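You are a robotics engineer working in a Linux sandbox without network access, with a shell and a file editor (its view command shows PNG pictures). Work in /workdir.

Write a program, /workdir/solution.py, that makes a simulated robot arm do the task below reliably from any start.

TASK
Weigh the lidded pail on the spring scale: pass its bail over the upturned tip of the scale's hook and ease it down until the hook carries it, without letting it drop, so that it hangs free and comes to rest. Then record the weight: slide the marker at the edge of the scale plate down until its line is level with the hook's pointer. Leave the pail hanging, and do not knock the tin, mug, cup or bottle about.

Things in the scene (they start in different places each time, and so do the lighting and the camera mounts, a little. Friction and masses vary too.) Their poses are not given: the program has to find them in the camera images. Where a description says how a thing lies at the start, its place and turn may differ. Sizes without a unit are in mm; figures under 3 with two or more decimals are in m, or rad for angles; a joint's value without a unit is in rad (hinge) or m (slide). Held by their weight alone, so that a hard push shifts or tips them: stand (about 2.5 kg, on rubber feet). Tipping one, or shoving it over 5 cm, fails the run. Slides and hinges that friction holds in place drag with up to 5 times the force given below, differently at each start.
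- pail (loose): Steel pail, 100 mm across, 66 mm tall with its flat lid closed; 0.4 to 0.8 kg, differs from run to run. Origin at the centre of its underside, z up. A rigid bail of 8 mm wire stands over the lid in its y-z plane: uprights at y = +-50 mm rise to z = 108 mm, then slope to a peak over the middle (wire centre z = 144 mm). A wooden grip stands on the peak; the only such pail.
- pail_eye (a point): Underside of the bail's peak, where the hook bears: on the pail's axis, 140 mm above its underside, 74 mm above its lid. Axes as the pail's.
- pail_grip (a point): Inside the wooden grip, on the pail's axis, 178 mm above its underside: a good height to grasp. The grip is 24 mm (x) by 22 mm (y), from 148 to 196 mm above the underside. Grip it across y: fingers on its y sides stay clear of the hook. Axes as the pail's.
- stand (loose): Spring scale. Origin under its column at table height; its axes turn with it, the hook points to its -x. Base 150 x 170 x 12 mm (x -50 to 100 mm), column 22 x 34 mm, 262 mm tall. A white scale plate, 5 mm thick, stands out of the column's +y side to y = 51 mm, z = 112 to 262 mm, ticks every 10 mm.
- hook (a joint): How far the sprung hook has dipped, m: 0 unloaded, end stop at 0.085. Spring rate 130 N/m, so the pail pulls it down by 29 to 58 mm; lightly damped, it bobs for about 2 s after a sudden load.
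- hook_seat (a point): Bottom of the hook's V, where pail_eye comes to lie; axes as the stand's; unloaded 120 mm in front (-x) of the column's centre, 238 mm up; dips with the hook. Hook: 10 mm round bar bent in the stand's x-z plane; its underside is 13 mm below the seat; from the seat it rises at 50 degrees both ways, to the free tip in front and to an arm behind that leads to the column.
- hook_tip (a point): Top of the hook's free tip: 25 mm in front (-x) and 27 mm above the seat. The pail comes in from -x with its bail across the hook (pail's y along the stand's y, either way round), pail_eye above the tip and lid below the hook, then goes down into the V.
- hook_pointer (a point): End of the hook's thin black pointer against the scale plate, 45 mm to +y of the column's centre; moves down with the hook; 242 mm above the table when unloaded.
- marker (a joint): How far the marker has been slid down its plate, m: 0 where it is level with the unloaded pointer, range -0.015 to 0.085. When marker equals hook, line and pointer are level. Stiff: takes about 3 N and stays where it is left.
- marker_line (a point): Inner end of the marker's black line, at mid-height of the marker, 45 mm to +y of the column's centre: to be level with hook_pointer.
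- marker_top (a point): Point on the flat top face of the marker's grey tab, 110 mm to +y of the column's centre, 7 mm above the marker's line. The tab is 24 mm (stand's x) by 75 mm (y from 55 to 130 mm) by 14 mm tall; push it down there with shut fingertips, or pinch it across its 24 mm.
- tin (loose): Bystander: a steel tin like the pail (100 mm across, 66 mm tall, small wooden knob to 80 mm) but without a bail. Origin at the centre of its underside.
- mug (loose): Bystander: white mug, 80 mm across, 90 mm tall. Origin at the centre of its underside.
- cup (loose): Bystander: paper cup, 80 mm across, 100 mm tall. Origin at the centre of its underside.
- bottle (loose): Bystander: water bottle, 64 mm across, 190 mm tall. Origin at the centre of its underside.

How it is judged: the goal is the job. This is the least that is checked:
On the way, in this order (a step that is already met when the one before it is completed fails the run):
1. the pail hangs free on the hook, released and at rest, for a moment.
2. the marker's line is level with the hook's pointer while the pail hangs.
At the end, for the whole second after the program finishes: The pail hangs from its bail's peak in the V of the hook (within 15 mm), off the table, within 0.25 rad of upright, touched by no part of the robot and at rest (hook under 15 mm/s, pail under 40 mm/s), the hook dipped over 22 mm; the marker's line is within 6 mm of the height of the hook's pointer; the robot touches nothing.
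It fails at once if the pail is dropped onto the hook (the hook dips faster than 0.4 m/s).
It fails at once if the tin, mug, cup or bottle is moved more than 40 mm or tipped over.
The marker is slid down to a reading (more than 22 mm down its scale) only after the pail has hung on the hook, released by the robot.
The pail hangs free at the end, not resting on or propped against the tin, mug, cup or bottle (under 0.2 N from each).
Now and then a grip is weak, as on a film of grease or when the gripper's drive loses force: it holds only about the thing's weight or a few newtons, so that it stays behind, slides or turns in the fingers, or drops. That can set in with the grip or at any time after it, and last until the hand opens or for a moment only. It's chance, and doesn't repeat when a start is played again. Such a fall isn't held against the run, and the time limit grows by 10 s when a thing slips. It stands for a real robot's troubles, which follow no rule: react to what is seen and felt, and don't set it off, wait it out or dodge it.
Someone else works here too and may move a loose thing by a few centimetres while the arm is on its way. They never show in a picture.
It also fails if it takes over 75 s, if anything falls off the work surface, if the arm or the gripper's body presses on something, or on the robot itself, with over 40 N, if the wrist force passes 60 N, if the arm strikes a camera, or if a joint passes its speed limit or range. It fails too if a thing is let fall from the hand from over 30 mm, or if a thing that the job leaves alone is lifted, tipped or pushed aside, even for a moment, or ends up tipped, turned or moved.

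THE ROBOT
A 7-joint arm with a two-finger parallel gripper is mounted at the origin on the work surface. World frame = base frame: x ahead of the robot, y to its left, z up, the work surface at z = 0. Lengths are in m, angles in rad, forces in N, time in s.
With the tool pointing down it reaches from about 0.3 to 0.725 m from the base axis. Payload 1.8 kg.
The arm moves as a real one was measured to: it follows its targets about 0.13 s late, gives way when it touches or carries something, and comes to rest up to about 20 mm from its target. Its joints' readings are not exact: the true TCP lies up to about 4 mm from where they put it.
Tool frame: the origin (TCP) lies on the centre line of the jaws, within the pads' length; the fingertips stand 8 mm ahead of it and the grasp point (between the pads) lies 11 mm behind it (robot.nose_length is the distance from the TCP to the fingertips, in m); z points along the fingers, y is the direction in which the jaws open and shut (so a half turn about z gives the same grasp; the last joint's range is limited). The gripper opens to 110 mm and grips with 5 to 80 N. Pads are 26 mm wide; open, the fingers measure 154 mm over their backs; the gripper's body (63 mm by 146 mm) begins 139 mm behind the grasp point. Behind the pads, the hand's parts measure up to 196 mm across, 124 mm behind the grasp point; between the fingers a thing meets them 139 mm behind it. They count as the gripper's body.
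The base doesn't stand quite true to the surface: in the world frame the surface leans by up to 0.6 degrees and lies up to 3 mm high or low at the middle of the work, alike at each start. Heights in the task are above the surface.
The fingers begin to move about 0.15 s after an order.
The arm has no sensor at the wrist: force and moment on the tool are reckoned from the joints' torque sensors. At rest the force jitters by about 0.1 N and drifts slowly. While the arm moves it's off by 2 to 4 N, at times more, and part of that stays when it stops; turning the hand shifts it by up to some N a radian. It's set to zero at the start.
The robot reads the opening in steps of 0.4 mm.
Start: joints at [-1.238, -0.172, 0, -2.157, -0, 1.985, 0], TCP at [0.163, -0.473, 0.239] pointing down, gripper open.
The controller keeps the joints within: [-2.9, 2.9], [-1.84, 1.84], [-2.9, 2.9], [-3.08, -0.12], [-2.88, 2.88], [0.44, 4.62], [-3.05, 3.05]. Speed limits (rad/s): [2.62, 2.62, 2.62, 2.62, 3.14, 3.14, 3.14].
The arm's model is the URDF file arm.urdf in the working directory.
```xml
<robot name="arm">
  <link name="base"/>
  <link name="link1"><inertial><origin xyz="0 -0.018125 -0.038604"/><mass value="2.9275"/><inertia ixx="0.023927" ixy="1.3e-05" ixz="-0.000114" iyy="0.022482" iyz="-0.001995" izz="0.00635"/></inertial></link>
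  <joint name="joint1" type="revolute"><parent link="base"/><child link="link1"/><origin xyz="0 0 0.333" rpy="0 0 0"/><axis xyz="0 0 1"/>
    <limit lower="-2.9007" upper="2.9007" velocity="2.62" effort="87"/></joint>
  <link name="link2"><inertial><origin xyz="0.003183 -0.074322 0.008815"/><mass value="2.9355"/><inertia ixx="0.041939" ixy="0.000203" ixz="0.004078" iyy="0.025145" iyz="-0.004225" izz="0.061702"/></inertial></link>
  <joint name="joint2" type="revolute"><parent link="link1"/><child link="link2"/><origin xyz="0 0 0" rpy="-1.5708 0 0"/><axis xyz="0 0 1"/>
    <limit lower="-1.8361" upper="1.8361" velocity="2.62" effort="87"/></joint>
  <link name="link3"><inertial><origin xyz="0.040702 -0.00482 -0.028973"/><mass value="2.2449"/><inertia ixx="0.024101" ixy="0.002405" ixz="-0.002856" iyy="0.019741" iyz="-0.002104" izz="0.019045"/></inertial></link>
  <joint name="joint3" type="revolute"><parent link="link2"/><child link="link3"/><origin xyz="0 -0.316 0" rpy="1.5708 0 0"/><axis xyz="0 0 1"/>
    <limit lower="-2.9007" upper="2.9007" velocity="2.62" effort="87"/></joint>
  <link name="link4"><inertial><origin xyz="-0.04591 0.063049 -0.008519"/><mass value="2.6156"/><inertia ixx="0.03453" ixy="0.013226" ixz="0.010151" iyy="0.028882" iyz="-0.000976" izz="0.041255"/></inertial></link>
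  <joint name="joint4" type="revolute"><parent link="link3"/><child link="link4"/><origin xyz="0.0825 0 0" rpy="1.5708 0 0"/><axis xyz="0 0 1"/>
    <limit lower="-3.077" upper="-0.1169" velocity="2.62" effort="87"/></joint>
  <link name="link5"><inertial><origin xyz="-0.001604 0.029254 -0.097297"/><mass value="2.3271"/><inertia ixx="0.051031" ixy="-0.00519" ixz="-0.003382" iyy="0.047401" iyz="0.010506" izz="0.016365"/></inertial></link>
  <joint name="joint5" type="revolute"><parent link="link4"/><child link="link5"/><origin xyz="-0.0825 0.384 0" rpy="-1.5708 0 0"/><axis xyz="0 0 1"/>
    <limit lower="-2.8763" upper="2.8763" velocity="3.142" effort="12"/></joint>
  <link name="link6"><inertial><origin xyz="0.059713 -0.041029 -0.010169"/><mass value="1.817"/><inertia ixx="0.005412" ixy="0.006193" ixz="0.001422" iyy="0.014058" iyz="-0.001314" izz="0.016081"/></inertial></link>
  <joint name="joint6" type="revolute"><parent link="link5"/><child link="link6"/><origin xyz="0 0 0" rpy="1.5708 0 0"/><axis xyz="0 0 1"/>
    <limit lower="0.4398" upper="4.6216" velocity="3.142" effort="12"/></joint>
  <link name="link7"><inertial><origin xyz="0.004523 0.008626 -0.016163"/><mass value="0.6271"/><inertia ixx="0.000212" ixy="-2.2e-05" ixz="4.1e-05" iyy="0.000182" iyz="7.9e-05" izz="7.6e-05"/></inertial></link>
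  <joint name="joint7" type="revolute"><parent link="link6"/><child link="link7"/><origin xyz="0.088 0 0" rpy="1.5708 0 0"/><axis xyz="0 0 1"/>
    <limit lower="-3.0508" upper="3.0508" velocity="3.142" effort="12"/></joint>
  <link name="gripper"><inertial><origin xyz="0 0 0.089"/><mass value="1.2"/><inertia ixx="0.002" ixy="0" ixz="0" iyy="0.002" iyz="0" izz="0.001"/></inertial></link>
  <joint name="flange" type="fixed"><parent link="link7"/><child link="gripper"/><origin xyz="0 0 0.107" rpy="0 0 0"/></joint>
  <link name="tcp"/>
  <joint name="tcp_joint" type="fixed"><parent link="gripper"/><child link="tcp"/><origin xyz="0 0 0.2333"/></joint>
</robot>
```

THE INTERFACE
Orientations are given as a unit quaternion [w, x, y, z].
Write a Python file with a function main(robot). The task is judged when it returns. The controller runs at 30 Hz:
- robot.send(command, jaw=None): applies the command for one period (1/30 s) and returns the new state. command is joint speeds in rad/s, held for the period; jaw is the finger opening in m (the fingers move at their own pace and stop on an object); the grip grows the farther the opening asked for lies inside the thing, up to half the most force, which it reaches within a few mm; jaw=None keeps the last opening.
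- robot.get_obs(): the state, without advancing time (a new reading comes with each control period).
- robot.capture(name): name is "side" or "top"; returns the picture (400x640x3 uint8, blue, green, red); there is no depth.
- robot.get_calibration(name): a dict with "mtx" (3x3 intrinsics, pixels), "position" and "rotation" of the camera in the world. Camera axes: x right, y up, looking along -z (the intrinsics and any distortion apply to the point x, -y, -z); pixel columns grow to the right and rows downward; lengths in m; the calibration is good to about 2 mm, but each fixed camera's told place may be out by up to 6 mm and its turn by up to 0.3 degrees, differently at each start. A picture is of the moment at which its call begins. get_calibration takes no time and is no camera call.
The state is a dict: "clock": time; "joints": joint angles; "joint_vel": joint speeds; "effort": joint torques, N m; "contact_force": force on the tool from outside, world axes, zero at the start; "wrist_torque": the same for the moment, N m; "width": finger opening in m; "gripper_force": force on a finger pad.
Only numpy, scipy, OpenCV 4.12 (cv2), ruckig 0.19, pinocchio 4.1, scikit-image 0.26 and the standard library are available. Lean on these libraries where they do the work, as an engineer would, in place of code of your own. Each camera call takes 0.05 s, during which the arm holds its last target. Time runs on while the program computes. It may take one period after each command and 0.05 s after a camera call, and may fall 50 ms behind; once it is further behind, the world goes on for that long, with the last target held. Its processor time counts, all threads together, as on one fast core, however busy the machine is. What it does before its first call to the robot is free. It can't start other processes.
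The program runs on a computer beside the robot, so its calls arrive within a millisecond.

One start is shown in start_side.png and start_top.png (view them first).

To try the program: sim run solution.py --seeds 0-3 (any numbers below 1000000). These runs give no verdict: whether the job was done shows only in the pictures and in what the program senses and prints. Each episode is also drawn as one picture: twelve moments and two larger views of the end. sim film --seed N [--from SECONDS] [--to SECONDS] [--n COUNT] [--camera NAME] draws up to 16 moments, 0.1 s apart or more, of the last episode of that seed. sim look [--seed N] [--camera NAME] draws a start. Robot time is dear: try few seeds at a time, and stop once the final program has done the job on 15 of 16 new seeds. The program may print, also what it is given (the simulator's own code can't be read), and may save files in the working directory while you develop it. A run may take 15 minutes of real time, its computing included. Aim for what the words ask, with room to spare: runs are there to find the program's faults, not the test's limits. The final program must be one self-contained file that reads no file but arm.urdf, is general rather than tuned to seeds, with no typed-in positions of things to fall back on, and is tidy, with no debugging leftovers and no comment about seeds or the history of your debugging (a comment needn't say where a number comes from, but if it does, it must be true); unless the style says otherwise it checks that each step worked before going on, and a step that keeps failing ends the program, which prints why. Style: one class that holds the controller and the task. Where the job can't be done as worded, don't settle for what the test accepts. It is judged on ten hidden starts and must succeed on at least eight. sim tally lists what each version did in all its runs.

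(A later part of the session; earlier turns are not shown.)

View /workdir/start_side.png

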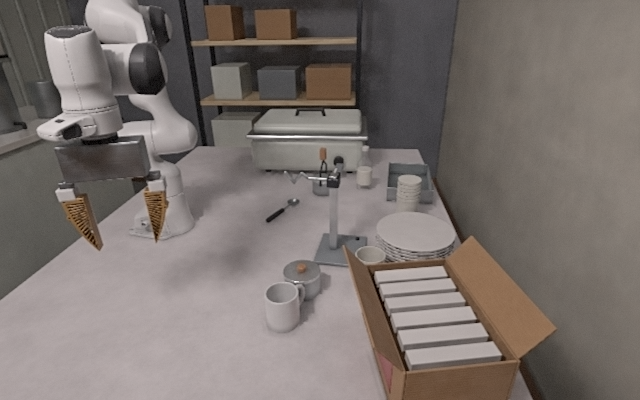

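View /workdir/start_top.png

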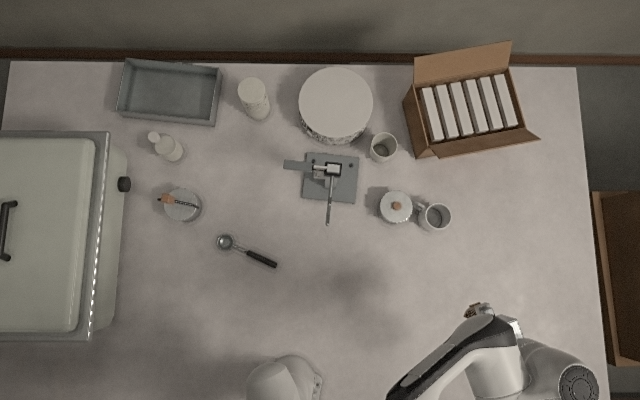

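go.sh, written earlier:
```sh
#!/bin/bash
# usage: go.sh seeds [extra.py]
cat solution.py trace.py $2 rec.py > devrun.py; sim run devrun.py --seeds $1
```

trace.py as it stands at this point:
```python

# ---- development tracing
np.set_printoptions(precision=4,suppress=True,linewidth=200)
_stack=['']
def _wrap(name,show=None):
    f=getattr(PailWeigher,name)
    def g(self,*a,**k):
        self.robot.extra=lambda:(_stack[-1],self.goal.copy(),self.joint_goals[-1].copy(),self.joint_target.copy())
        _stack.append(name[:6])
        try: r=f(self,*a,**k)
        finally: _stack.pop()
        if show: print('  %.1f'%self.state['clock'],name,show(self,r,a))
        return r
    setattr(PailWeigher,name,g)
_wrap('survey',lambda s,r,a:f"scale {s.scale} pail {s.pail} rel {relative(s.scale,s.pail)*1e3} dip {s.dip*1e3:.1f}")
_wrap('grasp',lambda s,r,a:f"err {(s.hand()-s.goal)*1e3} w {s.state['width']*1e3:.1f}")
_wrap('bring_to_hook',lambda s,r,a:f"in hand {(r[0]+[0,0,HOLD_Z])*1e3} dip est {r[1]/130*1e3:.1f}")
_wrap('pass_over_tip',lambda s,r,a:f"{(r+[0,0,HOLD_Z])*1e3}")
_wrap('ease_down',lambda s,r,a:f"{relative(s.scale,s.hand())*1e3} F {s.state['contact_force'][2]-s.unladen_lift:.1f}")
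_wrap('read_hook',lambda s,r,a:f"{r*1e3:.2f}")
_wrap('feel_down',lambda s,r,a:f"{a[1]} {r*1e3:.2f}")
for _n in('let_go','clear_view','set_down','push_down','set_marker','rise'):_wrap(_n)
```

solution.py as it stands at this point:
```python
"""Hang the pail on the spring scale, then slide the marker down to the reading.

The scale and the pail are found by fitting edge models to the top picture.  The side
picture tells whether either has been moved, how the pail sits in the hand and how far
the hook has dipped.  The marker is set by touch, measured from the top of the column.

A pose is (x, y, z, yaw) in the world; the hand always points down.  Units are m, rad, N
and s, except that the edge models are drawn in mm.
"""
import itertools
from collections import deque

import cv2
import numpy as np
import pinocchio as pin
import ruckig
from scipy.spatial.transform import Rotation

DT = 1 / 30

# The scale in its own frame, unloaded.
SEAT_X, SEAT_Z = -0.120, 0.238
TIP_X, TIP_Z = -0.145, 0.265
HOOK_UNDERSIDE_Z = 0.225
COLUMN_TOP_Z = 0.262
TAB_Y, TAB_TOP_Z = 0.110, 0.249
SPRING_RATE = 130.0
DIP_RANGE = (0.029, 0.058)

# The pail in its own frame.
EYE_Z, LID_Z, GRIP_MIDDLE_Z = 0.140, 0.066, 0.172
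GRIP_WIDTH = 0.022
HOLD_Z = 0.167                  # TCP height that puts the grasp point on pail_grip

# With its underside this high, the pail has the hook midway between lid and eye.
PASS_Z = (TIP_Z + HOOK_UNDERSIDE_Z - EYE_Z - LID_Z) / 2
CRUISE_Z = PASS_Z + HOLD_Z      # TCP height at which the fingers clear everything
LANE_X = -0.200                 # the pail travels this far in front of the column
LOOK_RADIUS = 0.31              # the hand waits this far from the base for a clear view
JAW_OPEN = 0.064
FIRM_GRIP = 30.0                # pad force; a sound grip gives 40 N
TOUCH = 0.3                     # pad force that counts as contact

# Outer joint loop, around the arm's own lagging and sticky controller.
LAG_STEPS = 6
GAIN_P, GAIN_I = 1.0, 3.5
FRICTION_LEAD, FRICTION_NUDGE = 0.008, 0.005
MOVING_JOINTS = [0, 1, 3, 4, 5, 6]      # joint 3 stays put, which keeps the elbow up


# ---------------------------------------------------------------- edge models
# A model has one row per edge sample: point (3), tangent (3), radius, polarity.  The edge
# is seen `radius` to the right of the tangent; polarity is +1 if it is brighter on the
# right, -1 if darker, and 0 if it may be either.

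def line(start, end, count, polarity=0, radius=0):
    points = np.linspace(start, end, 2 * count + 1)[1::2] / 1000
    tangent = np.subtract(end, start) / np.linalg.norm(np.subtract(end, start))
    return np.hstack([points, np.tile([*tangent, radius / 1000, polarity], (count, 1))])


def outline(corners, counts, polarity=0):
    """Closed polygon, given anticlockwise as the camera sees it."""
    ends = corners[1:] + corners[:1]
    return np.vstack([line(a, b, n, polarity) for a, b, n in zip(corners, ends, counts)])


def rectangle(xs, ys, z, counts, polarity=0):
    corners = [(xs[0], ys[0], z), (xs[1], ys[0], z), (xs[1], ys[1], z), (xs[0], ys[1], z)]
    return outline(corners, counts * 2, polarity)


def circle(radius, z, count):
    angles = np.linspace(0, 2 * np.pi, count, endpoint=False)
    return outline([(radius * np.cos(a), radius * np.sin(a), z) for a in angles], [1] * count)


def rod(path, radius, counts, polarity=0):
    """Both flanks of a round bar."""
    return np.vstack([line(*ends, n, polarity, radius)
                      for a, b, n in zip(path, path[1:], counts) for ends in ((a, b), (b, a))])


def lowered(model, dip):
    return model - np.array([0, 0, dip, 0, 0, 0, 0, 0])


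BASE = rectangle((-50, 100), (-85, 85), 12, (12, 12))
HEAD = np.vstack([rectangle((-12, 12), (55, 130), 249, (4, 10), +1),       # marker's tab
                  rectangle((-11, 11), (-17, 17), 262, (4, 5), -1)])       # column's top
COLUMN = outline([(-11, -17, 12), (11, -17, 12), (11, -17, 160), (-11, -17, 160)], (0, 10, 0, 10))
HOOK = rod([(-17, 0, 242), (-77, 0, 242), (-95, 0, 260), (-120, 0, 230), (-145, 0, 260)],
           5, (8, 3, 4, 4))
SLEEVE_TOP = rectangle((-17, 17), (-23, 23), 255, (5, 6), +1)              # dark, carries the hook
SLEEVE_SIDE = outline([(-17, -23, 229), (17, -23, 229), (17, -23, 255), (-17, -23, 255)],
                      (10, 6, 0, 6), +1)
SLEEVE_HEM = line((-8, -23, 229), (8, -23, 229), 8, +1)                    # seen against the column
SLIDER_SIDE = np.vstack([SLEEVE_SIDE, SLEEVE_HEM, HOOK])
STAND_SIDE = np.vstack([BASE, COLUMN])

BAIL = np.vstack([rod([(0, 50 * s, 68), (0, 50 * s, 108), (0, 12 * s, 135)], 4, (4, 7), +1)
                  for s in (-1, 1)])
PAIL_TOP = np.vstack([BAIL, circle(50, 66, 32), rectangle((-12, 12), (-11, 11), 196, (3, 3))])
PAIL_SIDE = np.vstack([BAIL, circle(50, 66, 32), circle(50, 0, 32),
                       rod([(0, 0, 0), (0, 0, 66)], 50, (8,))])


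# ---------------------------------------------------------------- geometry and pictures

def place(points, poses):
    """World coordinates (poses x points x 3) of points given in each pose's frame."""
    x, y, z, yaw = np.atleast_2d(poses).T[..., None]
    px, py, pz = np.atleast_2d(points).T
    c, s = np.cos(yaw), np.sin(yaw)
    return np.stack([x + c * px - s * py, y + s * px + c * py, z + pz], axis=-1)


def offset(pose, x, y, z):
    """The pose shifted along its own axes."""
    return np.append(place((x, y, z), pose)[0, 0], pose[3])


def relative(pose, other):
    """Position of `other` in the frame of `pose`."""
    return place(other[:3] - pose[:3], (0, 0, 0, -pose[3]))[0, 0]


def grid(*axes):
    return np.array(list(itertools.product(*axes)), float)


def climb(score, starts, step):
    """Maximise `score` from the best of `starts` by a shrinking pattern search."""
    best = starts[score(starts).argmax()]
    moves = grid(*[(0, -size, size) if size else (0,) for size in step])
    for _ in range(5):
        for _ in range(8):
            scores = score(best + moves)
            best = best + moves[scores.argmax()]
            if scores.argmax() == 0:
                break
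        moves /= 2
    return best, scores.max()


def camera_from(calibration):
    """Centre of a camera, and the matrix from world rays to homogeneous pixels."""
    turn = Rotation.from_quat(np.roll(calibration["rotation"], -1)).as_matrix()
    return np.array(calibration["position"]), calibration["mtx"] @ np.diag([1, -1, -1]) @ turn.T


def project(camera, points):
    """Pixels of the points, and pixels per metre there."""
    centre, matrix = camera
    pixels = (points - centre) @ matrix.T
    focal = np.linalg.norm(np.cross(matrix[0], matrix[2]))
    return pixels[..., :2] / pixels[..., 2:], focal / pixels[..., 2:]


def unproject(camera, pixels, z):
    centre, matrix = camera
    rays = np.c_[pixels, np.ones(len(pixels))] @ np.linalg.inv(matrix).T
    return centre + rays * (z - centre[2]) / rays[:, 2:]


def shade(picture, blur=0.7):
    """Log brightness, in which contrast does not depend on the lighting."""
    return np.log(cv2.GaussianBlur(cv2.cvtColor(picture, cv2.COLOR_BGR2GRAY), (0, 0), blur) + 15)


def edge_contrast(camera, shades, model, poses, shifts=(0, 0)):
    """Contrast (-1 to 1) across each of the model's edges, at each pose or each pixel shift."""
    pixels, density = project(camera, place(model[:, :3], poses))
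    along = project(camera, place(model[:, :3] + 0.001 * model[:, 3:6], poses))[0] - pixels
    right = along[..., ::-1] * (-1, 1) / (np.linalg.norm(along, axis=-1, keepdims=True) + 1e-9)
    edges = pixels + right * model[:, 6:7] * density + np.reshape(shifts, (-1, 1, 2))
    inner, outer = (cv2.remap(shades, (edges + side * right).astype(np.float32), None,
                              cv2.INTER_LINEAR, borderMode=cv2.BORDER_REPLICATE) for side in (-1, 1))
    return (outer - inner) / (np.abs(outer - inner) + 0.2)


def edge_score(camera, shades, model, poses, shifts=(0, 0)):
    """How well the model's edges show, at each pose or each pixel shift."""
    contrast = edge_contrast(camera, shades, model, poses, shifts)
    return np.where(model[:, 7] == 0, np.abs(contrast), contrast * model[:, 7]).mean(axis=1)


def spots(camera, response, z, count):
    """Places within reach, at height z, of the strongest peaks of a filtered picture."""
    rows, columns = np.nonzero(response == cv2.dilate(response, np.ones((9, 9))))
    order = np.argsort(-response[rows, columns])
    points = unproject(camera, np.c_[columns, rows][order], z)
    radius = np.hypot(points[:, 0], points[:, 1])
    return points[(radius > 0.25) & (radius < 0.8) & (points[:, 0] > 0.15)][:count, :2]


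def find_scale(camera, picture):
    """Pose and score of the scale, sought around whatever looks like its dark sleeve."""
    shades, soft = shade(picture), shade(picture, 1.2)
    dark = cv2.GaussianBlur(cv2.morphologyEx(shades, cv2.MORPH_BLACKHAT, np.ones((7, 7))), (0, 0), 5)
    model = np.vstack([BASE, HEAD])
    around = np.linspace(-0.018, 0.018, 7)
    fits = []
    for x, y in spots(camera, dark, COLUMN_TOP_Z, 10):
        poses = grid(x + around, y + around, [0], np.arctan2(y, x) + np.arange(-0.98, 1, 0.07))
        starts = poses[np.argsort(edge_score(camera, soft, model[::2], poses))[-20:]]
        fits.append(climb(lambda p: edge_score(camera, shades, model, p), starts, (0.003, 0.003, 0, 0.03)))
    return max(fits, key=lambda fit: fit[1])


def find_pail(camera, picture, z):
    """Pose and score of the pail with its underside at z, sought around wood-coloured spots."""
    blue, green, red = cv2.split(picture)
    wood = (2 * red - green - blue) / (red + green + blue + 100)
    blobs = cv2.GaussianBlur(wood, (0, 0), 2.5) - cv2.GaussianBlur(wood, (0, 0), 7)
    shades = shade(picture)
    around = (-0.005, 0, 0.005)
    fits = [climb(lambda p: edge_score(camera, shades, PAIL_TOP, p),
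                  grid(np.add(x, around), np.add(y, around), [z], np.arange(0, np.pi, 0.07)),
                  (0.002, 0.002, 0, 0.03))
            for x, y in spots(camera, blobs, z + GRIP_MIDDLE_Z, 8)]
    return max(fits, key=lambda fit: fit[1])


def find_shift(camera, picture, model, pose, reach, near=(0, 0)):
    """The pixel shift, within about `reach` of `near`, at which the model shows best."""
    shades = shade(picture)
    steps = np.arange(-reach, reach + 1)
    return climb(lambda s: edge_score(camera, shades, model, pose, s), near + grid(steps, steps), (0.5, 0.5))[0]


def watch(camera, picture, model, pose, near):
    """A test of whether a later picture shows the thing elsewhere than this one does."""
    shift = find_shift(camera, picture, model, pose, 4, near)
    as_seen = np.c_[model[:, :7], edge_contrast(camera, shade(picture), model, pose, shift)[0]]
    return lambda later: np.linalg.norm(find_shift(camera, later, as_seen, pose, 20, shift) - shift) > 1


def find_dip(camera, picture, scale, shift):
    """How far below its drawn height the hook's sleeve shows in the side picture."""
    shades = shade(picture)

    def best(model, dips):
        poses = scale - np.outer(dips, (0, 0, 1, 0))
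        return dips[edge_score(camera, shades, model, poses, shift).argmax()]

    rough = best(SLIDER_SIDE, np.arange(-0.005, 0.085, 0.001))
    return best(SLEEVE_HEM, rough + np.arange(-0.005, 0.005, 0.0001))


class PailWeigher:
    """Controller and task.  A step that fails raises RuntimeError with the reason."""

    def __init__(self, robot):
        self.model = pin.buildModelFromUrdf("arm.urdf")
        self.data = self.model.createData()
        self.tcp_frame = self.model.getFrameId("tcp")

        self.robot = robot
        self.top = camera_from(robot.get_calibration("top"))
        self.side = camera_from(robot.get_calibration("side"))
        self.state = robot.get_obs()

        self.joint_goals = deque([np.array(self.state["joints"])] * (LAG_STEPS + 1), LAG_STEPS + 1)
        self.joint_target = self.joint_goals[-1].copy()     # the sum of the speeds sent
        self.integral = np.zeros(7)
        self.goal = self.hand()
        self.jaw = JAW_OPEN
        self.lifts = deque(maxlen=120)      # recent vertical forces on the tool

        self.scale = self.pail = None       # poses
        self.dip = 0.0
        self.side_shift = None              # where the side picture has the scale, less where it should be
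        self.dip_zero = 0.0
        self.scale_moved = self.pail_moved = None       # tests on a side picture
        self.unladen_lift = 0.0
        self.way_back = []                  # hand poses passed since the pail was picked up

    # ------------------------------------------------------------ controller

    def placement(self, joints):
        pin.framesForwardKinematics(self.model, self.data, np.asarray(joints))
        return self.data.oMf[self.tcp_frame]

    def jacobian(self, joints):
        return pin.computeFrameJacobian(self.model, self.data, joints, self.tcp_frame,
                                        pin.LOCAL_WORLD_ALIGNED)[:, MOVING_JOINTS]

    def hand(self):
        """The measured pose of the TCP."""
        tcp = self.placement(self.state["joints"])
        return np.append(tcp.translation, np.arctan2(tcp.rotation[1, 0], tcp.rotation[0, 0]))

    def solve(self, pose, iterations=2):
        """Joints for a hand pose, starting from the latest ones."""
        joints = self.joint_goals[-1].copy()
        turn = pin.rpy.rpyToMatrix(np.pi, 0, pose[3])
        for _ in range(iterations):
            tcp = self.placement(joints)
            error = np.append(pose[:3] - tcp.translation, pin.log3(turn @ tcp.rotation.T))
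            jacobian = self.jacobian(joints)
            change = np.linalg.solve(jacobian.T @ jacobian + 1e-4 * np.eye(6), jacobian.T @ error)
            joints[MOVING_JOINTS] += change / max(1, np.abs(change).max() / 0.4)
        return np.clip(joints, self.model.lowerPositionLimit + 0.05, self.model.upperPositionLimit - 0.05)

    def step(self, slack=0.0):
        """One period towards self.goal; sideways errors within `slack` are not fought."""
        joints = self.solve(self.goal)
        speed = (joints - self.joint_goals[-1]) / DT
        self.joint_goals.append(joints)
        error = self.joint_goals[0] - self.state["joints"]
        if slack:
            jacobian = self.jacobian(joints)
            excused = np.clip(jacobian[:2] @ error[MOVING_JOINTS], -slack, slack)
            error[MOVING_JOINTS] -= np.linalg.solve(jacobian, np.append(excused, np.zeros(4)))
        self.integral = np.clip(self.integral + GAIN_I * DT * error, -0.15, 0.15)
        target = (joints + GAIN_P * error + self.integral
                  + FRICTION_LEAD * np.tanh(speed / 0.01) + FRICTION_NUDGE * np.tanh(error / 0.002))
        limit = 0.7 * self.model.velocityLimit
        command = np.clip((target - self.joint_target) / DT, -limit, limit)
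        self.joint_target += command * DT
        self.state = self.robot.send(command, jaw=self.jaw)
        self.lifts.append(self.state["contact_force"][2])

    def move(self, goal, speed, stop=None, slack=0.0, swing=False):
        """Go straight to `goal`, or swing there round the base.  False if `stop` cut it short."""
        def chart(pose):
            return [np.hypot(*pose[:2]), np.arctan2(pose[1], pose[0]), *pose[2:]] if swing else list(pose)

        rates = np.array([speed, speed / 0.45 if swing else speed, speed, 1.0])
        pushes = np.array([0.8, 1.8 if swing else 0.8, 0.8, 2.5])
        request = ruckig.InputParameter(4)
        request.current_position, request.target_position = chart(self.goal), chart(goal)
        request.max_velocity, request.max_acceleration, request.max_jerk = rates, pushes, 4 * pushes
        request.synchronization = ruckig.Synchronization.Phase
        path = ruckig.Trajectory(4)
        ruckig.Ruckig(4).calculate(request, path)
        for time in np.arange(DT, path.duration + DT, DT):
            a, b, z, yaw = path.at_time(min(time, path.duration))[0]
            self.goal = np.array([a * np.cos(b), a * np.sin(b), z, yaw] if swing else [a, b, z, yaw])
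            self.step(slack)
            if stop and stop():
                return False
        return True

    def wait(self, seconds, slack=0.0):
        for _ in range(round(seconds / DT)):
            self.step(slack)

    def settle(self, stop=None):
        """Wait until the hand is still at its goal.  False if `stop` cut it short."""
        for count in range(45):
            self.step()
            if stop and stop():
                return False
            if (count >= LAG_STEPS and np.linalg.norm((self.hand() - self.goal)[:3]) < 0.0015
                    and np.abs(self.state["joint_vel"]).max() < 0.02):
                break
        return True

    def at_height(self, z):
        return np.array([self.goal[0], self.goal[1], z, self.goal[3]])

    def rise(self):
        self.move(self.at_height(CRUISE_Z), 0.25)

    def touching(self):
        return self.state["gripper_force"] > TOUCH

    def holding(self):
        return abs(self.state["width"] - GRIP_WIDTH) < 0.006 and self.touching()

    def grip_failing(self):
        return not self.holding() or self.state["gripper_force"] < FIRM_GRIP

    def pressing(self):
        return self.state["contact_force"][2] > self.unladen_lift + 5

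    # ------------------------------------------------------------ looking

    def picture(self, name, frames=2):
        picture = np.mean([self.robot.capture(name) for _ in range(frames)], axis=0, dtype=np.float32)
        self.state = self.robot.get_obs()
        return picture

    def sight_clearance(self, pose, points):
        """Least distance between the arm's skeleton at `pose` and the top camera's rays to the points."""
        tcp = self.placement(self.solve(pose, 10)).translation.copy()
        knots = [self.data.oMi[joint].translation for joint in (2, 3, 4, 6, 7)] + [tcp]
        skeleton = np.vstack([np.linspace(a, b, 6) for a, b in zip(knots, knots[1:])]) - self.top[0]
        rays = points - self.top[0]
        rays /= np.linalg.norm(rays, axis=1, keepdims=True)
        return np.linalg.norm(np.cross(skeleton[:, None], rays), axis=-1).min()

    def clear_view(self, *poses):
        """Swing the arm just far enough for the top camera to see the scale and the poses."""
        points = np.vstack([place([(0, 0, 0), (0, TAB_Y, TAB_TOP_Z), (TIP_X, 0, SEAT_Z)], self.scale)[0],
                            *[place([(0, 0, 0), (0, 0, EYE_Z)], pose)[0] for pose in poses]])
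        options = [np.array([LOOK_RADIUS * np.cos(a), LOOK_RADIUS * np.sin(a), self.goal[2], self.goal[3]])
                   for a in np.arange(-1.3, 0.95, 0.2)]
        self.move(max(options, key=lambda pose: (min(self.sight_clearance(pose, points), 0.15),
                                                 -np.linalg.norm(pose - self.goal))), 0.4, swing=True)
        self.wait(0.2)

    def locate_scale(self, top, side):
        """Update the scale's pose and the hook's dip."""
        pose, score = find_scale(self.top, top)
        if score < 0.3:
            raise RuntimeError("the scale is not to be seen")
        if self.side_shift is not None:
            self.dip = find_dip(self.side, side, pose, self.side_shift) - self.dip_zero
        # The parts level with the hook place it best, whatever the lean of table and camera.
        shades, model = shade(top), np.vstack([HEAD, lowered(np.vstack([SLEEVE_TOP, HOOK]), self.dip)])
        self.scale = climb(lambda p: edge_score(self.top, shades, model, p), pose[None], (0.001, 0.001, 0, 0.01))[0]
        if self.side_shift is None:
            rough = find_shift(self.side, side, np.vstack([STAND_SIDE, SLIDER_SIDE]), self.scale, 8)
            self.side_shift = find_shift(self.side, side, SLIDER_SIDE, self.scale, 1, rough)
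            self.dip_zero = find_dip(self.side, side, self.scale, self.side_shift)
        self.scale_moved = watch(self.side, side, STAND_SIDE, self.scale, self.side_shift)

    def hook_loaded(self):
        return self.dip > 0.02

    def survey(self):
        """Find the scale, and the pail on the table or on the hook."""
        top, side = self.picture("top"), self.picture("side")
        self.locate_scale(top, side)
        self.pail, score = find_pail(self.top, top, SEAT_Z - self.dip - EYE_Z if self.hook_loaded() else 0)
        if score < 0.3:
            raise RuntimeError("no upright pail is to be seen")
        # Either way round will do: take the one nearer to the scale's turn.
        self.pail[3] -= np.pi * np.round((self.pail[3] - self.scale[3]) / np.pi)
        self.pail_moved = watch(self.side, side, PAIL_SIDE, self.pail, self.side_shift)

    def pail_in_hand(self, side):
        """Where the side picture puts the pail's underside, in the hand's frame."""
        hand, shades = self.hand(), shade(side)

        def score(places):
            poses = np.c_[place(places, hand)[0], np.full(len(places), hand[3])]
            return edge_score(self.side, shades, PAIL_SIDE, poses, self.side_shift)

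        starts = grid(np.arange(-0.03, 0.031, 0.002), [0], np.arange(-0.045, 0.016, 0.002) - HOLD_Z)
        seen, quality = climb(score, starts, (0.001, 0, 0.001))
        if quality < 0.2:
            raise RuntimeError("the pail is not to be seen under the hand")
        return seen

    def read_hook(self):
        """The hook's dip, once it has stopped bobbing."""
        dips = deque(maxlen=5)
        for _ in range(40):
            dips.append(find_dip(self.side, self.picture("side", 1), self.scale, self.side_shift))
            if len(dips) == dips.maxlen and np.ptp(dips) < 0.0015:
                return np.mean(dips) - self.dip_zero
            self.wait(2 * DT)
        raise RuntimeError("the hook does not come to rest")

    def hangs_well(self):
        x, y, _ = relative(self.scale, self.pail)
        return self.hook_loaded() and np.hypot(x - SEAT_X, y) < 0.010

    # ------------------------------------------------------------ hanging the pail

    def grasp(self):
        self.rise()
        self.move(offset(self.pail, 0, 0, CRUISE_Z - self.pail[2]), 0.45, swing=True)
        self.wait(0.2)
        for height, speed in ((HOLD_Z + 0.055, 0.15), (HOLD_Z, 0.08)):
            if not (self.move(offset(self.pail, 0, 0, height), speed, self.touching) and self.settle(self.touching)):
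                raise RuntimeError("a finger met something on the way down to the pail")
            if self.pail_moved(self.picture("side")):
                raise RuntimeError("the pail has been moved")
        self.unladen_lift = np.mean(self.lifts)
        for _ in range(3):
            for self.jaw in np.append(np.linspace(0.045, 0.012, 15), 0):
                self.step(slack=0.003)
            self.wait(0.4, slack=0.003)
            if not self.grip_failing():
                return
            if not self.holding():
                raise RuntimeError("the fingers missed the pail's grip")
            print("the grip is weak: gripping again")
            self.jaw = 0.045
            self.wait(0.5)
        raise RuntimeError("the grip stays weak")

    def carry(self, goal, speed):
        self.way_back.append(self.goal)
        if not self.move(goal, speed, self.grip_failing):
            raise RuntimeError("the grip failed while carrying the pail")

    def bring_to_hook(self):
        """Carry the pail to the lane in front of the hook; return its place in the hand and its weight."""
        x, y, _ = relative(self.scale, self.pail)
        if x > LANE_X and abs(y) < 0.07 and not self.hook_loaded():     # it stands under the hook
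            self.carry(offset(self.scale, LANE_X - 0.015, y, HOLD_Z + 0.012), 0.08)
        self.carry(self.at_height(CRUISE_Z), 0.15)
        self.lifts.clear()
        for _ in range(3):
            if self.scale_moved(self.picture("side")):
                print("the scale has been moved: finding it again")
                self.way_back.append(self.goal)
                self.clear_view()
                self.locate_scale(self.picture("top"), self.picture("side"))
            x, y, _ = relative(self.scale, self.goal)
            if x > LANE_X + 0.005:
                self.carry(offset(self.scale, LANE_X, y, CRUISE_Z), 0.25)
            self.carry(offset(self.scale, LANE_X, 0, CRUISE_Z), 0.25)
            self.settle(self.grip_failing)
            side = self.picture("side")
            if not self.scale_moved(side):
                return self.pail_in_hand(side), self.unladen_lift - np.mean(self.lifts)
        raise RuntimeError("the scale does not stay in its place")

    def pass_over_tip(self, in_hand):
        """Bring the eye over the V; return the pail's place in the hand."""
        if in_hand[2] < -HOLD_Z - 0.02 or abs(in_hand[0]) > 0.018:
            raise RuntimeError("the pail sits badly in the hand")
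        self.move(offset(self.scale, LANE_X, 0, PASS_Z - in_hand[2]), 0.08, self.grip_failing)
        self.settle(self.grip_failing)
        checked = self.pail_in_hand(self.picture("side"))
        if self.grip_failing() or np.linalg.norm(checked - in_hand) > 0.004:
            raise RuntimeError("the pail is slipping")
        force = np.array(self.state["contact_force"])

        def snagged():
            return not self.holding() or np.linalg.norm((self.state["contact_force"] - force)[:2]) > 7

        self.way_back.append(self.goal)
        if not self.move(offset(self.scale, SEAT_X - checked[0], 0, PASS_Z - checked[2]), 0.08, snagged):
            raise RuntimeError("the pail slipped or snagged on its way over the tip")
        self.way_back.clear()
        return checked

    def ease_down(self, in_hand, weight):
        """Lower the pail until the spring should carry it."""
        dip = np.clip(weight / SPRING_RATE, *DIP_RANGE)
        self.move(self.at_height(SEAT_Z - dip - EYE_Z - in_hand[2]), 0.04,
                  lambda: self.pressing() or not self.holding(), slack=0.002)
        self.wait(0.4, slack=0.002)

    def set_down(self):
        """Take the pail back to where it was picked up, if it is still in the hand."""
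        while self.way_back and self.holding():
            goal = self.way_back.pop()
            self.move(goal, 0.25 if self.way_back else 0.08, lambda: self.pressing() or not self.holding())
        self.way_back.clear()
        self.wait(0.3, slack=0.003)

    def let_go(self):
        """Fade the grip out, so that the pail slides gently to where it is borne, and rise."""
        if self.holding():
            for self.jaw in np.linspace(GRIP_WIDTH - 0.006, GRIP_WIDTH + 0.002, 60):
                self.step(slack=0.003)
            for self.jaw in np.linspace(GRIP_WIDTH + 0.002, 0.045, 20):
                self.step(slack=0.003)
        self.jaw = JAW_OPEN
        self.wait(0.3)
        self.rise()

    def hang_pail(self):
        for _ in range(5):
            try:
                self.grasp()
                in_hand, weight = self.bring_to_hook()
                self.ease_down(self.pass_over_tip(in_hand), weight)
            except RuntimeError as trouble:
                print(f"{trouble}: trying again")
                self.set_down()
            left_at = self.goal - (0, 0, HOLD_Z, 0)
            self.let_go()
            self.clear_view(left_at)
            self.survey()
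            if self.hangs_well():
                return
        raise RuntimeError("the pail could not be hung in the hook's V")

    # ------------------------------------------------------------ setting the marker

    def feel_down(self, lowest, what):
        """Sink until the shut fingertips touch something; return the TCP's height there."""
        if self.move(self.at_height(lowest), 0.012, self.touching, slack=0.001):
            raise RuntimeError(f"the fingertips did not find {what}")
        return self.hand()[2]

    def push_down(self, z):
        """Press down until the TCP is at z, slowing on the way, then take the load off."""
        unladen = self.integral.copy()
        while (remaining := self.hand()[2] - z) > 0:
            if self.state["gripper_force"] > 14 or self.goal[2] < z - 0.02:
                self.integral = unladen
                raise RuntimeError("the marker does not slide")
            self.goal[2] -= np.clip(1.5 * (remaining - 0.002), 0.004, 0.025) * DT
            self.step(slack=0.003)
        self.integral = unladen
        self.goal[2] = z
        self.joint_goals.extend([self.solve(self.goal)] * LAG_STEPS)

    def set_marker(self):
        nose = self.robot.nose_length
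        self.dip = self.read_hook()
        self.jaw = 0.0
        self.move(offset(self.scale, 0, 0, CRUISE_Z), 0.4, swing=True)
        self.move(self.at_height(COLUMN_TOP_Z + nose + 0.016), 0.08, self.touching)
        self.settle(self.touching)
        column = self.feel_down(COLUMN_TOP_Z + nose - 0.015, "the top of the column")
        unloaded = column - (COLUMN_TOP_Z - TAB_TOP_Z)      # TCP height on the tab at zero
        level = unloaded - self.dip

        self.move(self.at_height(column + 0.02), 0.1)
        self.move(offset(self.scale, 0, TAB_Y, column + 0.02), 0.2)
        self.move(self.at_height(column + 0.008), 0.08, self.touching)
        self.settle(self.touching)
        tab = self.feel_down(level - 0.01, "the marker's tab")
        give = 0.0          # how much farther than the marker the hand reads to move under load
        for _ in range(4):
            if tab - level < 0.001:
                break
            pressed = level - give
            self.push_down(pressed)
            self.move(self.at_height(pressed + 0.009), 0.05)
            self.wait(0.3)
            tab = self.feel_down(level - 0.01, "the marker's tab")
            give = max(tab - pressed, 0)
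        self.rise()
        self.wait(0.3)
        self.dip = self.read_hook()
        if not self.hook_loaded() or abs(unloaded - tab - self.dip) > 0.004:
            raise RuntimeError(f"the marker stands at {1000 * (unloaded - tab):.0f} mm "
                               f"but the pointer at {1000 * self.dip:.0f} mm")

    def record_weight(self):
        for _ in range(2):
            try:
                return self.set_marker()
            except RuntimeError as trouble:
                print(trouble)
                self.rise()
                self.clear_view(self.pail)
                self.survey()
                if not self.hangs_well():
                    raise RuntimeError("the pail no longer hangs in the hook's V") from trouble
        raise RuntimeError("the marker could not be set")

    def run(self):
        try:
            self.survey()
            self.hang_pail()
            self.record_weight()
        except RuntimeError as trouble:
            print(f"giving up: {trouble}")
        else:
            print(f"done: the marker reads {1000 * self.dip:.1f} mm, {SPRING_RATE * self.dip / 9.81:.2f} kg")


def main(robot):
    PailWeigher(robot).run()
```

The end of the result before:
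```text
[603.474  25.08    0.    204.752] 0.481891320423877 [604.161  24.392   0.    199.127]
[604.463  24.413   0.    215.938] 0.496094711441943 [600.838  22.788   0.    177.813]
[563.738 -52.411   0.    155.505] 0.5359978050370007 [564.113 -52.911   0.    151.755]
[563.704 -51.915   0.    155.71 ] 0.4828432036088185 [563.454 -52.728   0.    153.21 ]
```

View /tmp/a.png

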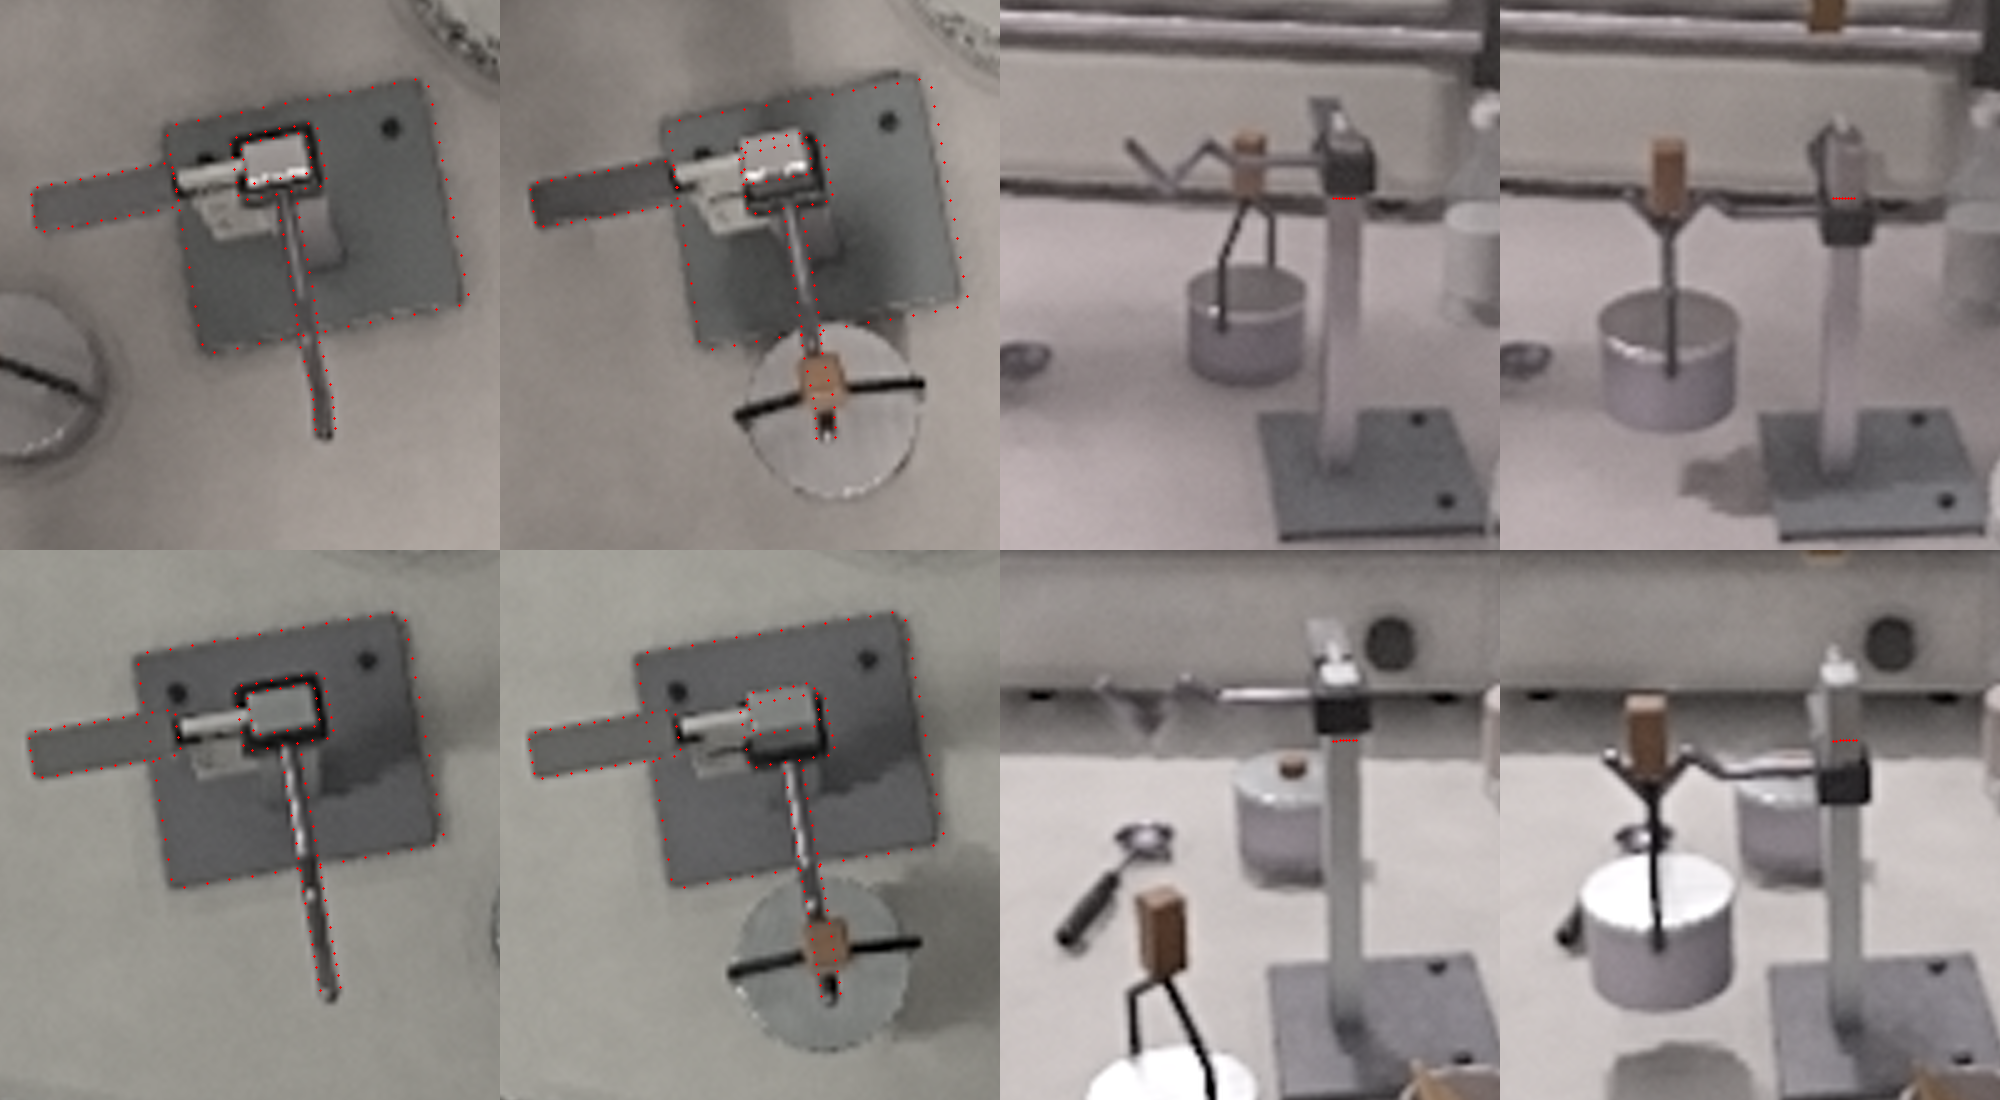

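```bash
cd /workdir; python3 - <<'E'
s=open('solution.py').read()
def rep(a,b):
    global s
    assert s.count(a)==1,a
    s=s.replace(a,b)
rep("GAIN_P, GAIN_I = 1.0, 3.5","GAIN_P, GAIN_I = 0.6, 3.5")
rep("np.tanh(error / 0.002)","np.tanh(error / 0.004)")
a=s.index("    def locate_scale");b=s.index("    def hook_loaded")
s=s[:a]+'''    def locate_scale(self, top, side):
        """Find the scale and, unless the hook is loaded, take the zero of its reading."""
        self.scale, score = find_scale(self.top, top)
        if score < 0.3:
            raise RuntimeError("the scale is not to be seen")
        if self.side_shift is not None:
            self.dip = self.dip_in(side)
        if not self.hook_loaded():
            # The parts level with the hook place it best, whatever the lean of table and camera.
            shades = shade(top)
            self.scale = climb(lambda p: edge_score(self.top, shades, UPPER_PARTS, p),
                               self.scale[None], (0.001, 0.001, 0, 0.01))[0]
            rough = find_shift(self.side, side, np.vstack([STAND_SIDE, SLIDER_SIDE]), self.scale, 8)
            self.side_shift = find_shift(self.side, side, SLIDER_SIDE, self.scale, 1, rough)
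            self.dip_zero = find_dip(self.side, side, self.scale, self.side_shift)
        self.scale_moved = watch(self.side, side, STAND_SIDE, self.scale, self.side_shift)

    def dip_in(self, side):
        return find_dip(self.side, side, self.scale, self.side_shift) - self.dip_zero

'''+s[b:]
rep('''        self.locate_scale(top, side)
        self.pail,''','''        if self.scale is None or self.scale_moved(side):
            self.locate_scale(top, side)
        self.dip = self.dip_in(side)
        self.pail,''')
rep('''def lowered(model, dip):
    return model - np.array([0, 0, dip, 0, 0, 0, 0, 0])


''','')
rep('''SLIDER_SIDE = np''','''UPPER_PARTS = np.vstack([HEAD, SLEEVE_TOP, HOOK])
SLIDER_SIDE = np''')
rep('''dips.append(find_dip(self.side, self.picture("side", 1), self.scale, self.side_shift))''','''dips.append(self.dip_in(self.picture("side", 1)))''')
rep("np.mean(dips) - self.dip_zero","np.mean(dips)")
rep('''"""Where the side picture puts the pail's underside, in the hand's frame."""''','''"""Where the side picture puts the pail's underside in the hand's frame, and the fit's score."""''')
rep('''        seen, quality = climb(score, starts, (0.001, 0, 0.001))
        if quality < 0.2:
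            raise RuntimeError("the pail is not to be seen under the hand")
        return seen
''','''        return climb(score, starts, (0.001, 0, 0.001))
''')
a=s.index("    def bring_to_hook");b=s.index("    def set_down")
s=s[:a]+'''    def lift(self):
        x, y, _ = relative(self.scale, self.pail)
        if x > LANE_X and abs(y) < 0.07 and not self.hook_loaded():     # it stands under the hook
            self.carry(self.goal + (0, 0, 0.012, 0), 0.08)
            self.carry(offset(self.scale, LANE_X - 0.015, y, self.goal[2]), 0.08)
        self.carry(self.at_height(CRUISE_Z), 0.15)
        self.wait(0.2)
        in_hand, score = self.pail_in_hand(self.picture("side", 1))
        if score > 0.35 and in_hand[2] < -HOLD_Z - MOST_SLIP:
            raise RuntimeError("the pail slid in the fingers as it was lifted")

    def bring_to_hook(self):
        """Carry the pail along the lane to the front of the hook; return its rough weight."""
        self.lifts.clear()
        for _ in range(3):
            if self.scale_moved(self.picture("side", 1)):
                print("the scale has been moved: finding it again")
                self.way_back.append(self.goal)
                self.clear_view()
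                self.locate_scale(self.picture("top"), self.picture("side"))
            x, y, _ = relative(self.scale, self.goal)
            if x > LANE_X + 0.005:
                self.carry(offset(self.scale, LANE_X, y, CRUISE_Z), 0.25)
            self.carry(offset(self.scale, LANE_X, 0, CRUISE_Z), 0.25)
            self.settle(self.grip_failing)
            if not self.scale_moved(self.picture("side", 1)):
                return self.unladen_lift - np.mean(self.lifts)
        raise RuntimeError("the scale does not stay in its place")

    def checked_hold(self):
        """The pail's place in the hand, which must be a sound one."""
        in_hand, score = self.pail_in_hand(self.picture("side"))
        if self.grip_failing() or score < 0.2 or in_hand[2] < -HOLD_Z - MOST_SLIP or abs(in_hand[0]) > 0.018:
            raise RuntimeError("the pail is not held well")
        return in_hand

    def pass_over_tip(self):
        """Bring the eye over the V; return the pail's place in the hand."""
        before = self.checked_hold()
        self.move(offset(self.scale, LANE_X, 0, PASS_Z - before[2]), 0.08, self.grip_failing)
        self.settle(self.grip_failing)
        in_hand = self.checked_hold()
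        if np.linalg.norm(in_hand - before) > 0.005:
            raise RuntimeError("the pail is slipping")
        force = np.array(self.state["contact_force"])

        def snagged():
            return not self.holding() or np.linalg.norm((self.state["contact_force"] - force)[:2]) > 7

        self.way_back.append(self.goal)
        if not (self.move(offset(self.scale, SEAT_X - in_hand[0], 0, PASS_Z - in_hand[2]), 0.08, snagged)
                and self.settle(snagged)):
            raise RuntimeError("the pail slipped or snagged on its way over the tip")
        self.way_back.clear()
        return in_hand

    def ease_down(self, in_hand, weight):
        """Lower the pail until the spring should carry it, then fade the grip out.

        The weight is only known roughly; in the fading grip the pail slides gently the
        rest of the way.
        """
        dip = np.clip(weight / SPRING_RATE, *DIP_RANGE)
        self.move(self.at_height(SEAT_Z - dip - EYE_Z - in_hand[2]), 0.04,
                  lambda: self.pressing() or not self.holding(), slack=0.002)
        self.wait(0.3, slack=0.002)
        for self.jaw in np.append(np.linspace(GRIP_WIDTH - 0.002, GRIP_WIDTH + 0.002, 45),
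                                  np.linspace(GRIP_WIDTH + 0.002, 0.045, 25)):
            self.step(slack=0.003)

'''+s[b:]
a=s.index("    def let_go");b=s.index("    def hang_pail")
s=s[:a]+s[b:]
rep('''        self.way_back.clear()
        self.wait(0.3, slack=0.003)
''','''        self.way_back.clear()
        self.wait(0.3, slack=0.003)
''')
rep('''                in_hand, weight = self.bring_to_hook()
                self.ease_down(self.pass_over_tip(in_hand), weight)
''','''                self.lift()
                weight = self.bring_to_hook()
                self.ease_down(self.pass_over_tip(), weight)
''')
rep('''            self.let_go()
''','''            self.jaw = JAW_OPEN
            self.wait(0.3)
            self.rise()
''')
rep('''TOUCH = 0.3 ''','''MOST_SLIP = 0.020               # a pail that slid farther in the fingers is gripped anew
TOUCH = 0.3 ''')
open('solution.py','w').write(s)
t=open('trace.py').read()
t=t.replace('''f"in hand {(r[0]+[0,0,HOLD_Z])*1e3} dip est {r[1]/130*1e3:.1f}")''','''f"dip est {r/130*1e3:.1f}")
_wrap('pail_in_hand',lambda s,r,a:f"{(r[0]+[0,0,HOLD_Z])*1e3} q {r[1]:.2f}")''').replace("'let_go'","'lift'").replace('''_wrap('pass_over_tip',lambda s,r,a:f"{(r+[0,0,HOLD_Z])*1e3}")''',"_wrap('pass_over_tip')")
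open('trace.py','w').write(t)
E
cat > probe.py <<'E'

# ---- development: measure the dip by touching the hook's arm before and after
def _probe(self,z):
    self.jaw=0;self.rise();self.move(offset(self.scale,-.047,0,CRUISE_Z),.45,swing=True)
    self.move(self.at_height(z+.008+.013),.1);self.settle();Z=[]
    def stop():
        Z.append((self.hand()[2],self.state['gripper_force']));return Z[-1][1]>.3
    self.move(self.at_height(z-.012),.008,stop)
    Z=np.array([x for x in Z if x[1]>.06]);z0=np.median(Z[:,0]+2*Z[:,1]/130)
    self.move(self.at_height(z+.02),.02);self.rise();self.jaw=JAW_OPEN;print('  probe',round(z0*1e3,2),len(Z),np.polyfit(Z[:,0],2*Z[:,1],1)[0]);return z0
_hang=PailWeigher.hang_pail;_recw=PailWeigher.record_weight
def _h(self): self._z0=_probe(self,.247);_hang(self)
def _r(self): _recw(self);print('  TOUCH DIP %.2f camera %.2f'%((self._z0-_probe(self,.247-self.dip))*1e3,self.dip*1e3))
PailWeigher.hang_pail=_h;PailWeigher.record_weight=_r
E
time ./go.sh 0,6,10,12 probe.py
```

```text
seed 0: ran (56.55 s, 0.37 s of it while the program computed)
  peaks (forces smoothed over 0.04 s; joint_speed as a share of its limit): {'wrist_N': 7.94, 'joint_speed': 0.53}
  printed:
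    ID a72435
      0.2 survey scale [0.6106 0.0418 0.     0.1791] pail [ 0.5791  0.2474  0.     -0.1091] rel [  5.6179 207.8731   0.    ] dip 0.0
      probe 257.62 20 -117.64534390858094
      15.0 grasp err [-0.2534  0.1381  0.7758  0.1731] w 19.8
      16.6 pail_in_hand [1.375 0.    0.   ] q 0.43
      20.4 bring_to_hook dip est 45.9
      20.5 pail_in_hand [0.3125 0.     0.75  ] q 0.62
      21.0 pail_in_hand [0.5 0.  1.5] q 0.62
      28.9 ease_down [-120.992    -0.8681  217.5281] F 0.4
      31.9 survey scale [0.6106 0.0418 0.     0.1791] pail [0.4943 0.0223 0.0555 0.1588] rel [-117.9418    1.5433   55.5   ] dip 42.5
      32.5 read_hook 42.50
      36.9 feel_down the top of the column 268.35
      42.4 feel_down the marker's tab 247.39
      46.6 feel_down the marker's tab 213.76
      48.5 read_hook 42.50
      probe 214.07 17 -80.4895508463292
      TOUCH DIP 43.55 camera 42.50
    done: the marker reads 42.5 mm, 0.56 kg
seed 6: ran (60.48 s, 0.37 s of it while the program computed)
  peaks (forces smoothed over 0.04 s; joint_speed as a share of its limit): {'wrist_N': 11.59, 'joint_speed': 0.53}
  printed:
    ID 5b3f73
      0.2 survey scale [ 0.6102 -0.0403  0.     -0.1347] pail [ 0.5557  0.1661  0.     -0.1597] rel [-81.6868 197.1527   0.    ] dip 0.0
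      probe 257.09 21 -117.6681437820086
    the grip is weak: gripping again
      16.6 grasp err [ 0.0834  0.1281 -0.2688  0.0046] w 19.8
      18.2 pail_in_hand [-1.375  0.     0.875] q 0.46
      21.8 bring_to_hook dip est 49.0
      21.9 pail_in_hand [-0.3125  0.      2.    ] q 0.56
      22.5 pail_in_hand [-0.5625  0.      2.125 ] q 0.56
      30.5 ease_down [-120.4511   -0.0147  213.5483] F -0.6
      33.5 survey scale [ 0.6102 -0.0403  0.     -0.1347] pail [ 0.4923 -0.0234  0.0532 -0.141 ] rel [-119.0653    0.8423   53.2   ] dip 44.8
      34.1 read_hook 44.88
      38.5 feel_down the top of the column 267.72
      42.3 feel_down the marker's tab 264.73
      47.3 feel_down the marker's tab 211.93
      50.1 feel_down the marker's tab 209.68
      52.0 read_hook 44.80
      probe 211.43 16 -84.19399567091402
      TOUCH DIP 45.66 camera 44.80
    done: the marker reads 44.8 mm, 0.59 kg
seed 10: ran (53.51 s, 0.33 s of it while the program computed)
  peaks (forces smoothed over 0.04 s; joint_speed as a share of its limit): {'wrist_N': 6.95, 'joint_speed': 0.51}
  printed:
    ID aa38ab
      0.2 survey scale [ 0.5832 -0.0499  0.     -0.1865] pail [0.4225 0.2232 0.     0.185 ] rel [-208.5111  238.6316    0.    ] dip 0.0
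      probe 257.0 20 -122.66923420216405
      15.1 grasp err [ 0.0754  0.3712  0.7906 -0.6853] w 19.8
      16.8 pail_in_hand [ -4.8125   0.     -40.375 ] q 0.32
      19.0 bring_to_hook dip est 44.0
      19.1 pail_in_hand [-3.625   0.     -0.0625] q 0.44
      19.6 pail_in_hand [-3.375   0.      0.1875] q 0.45
      26.7 ease_down [-112.7512    0.4467  220.3418] F -0.7
      29.6 survey scale [ 0.5832 -0.0499  0.     -0.1865] pail [ 0.4666 -0.0258  0.0611 -0.1903] rel [-119.0166    2.0686   61.1   ] dip 36.9
      30.1 read_hook 36.88
      34.7 feel_down the top of the column 267.89
      38.7 feel_down the marker's tab 261.98
      43.5 feel_down the marker's tab 217.98
      45.3 read_hook 36.78
      probe 219.43 16 -91.72241243097056
      TOUCH DIP 37.57 camera 36.78
    done: the marker reads 36.8 mm, 0.49 kg
seed 12: ran (57.21 s, 0.33 s of it while the program computed)
  peaks (forces smoothed over 0.04 s; joint_speed as a share of its limit): {'wrist_N': 8.55, 'joint_speed': 0.49}
  printed:
    ID b8928a
      0.2 survey scale [ 0.5452  0.1175  0.     -0.1677] pail [ 0.5622  0.3684  0.     -0.6728] rel [-25.069  250.1863   0.    ] dip 0.0
      probe 257.41 22 -109.38844581865906
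      16.2 grasp err [0.014  0.2286 0.6734 0.0282] w 20.2
      17.9 pail_in_hand [0.875 0.    2.25 ] q 0.49
      21.8 bring_to_hook dip est 52.5
      21.9 pail_in_hand [1.5625 0.     1.4375] q 0.49
      22.5 pail_in_hand [1.5625 0.     1.625 ] q 0.48
      29.8 ease_down [-118.767     1.2482  210.364 ] F -0.3
      32.8 survey scale [ 0.5452  0.1175  0.     -0.1677] pail [ 0.428   0.1401  0.0498 -0.1791] rel [-119.2499    2.6918   49.8   ] dip 48.2
      33.3 read_hook 48.20
      37.6 feel_down the top of the column 269.01
      42.8 feel_down the marker's tab 248.54
      47.4 feel_down the marker's tab 208.04
      49.2 read_hook 48.20
      probe 209.67 17 -82.40982840723713
      TOUCH DIP 47.74 camera 48.20
    done: the marker reads 48.2 mm, 0.64 kg
seed 0 drawn, picture: /workdir/pics/film_27_0.png
seed 6 drawn, picture: /workdir/pics/film_27_6.png
seed 10 drawn, picture: /workdir/pics/film_27_10.png
seed 12 drawn, picture: /workdir/pics/film_27_12.png
4 run

real	3m16.758s
user	0m0.073s
sys	0m0.047s
```

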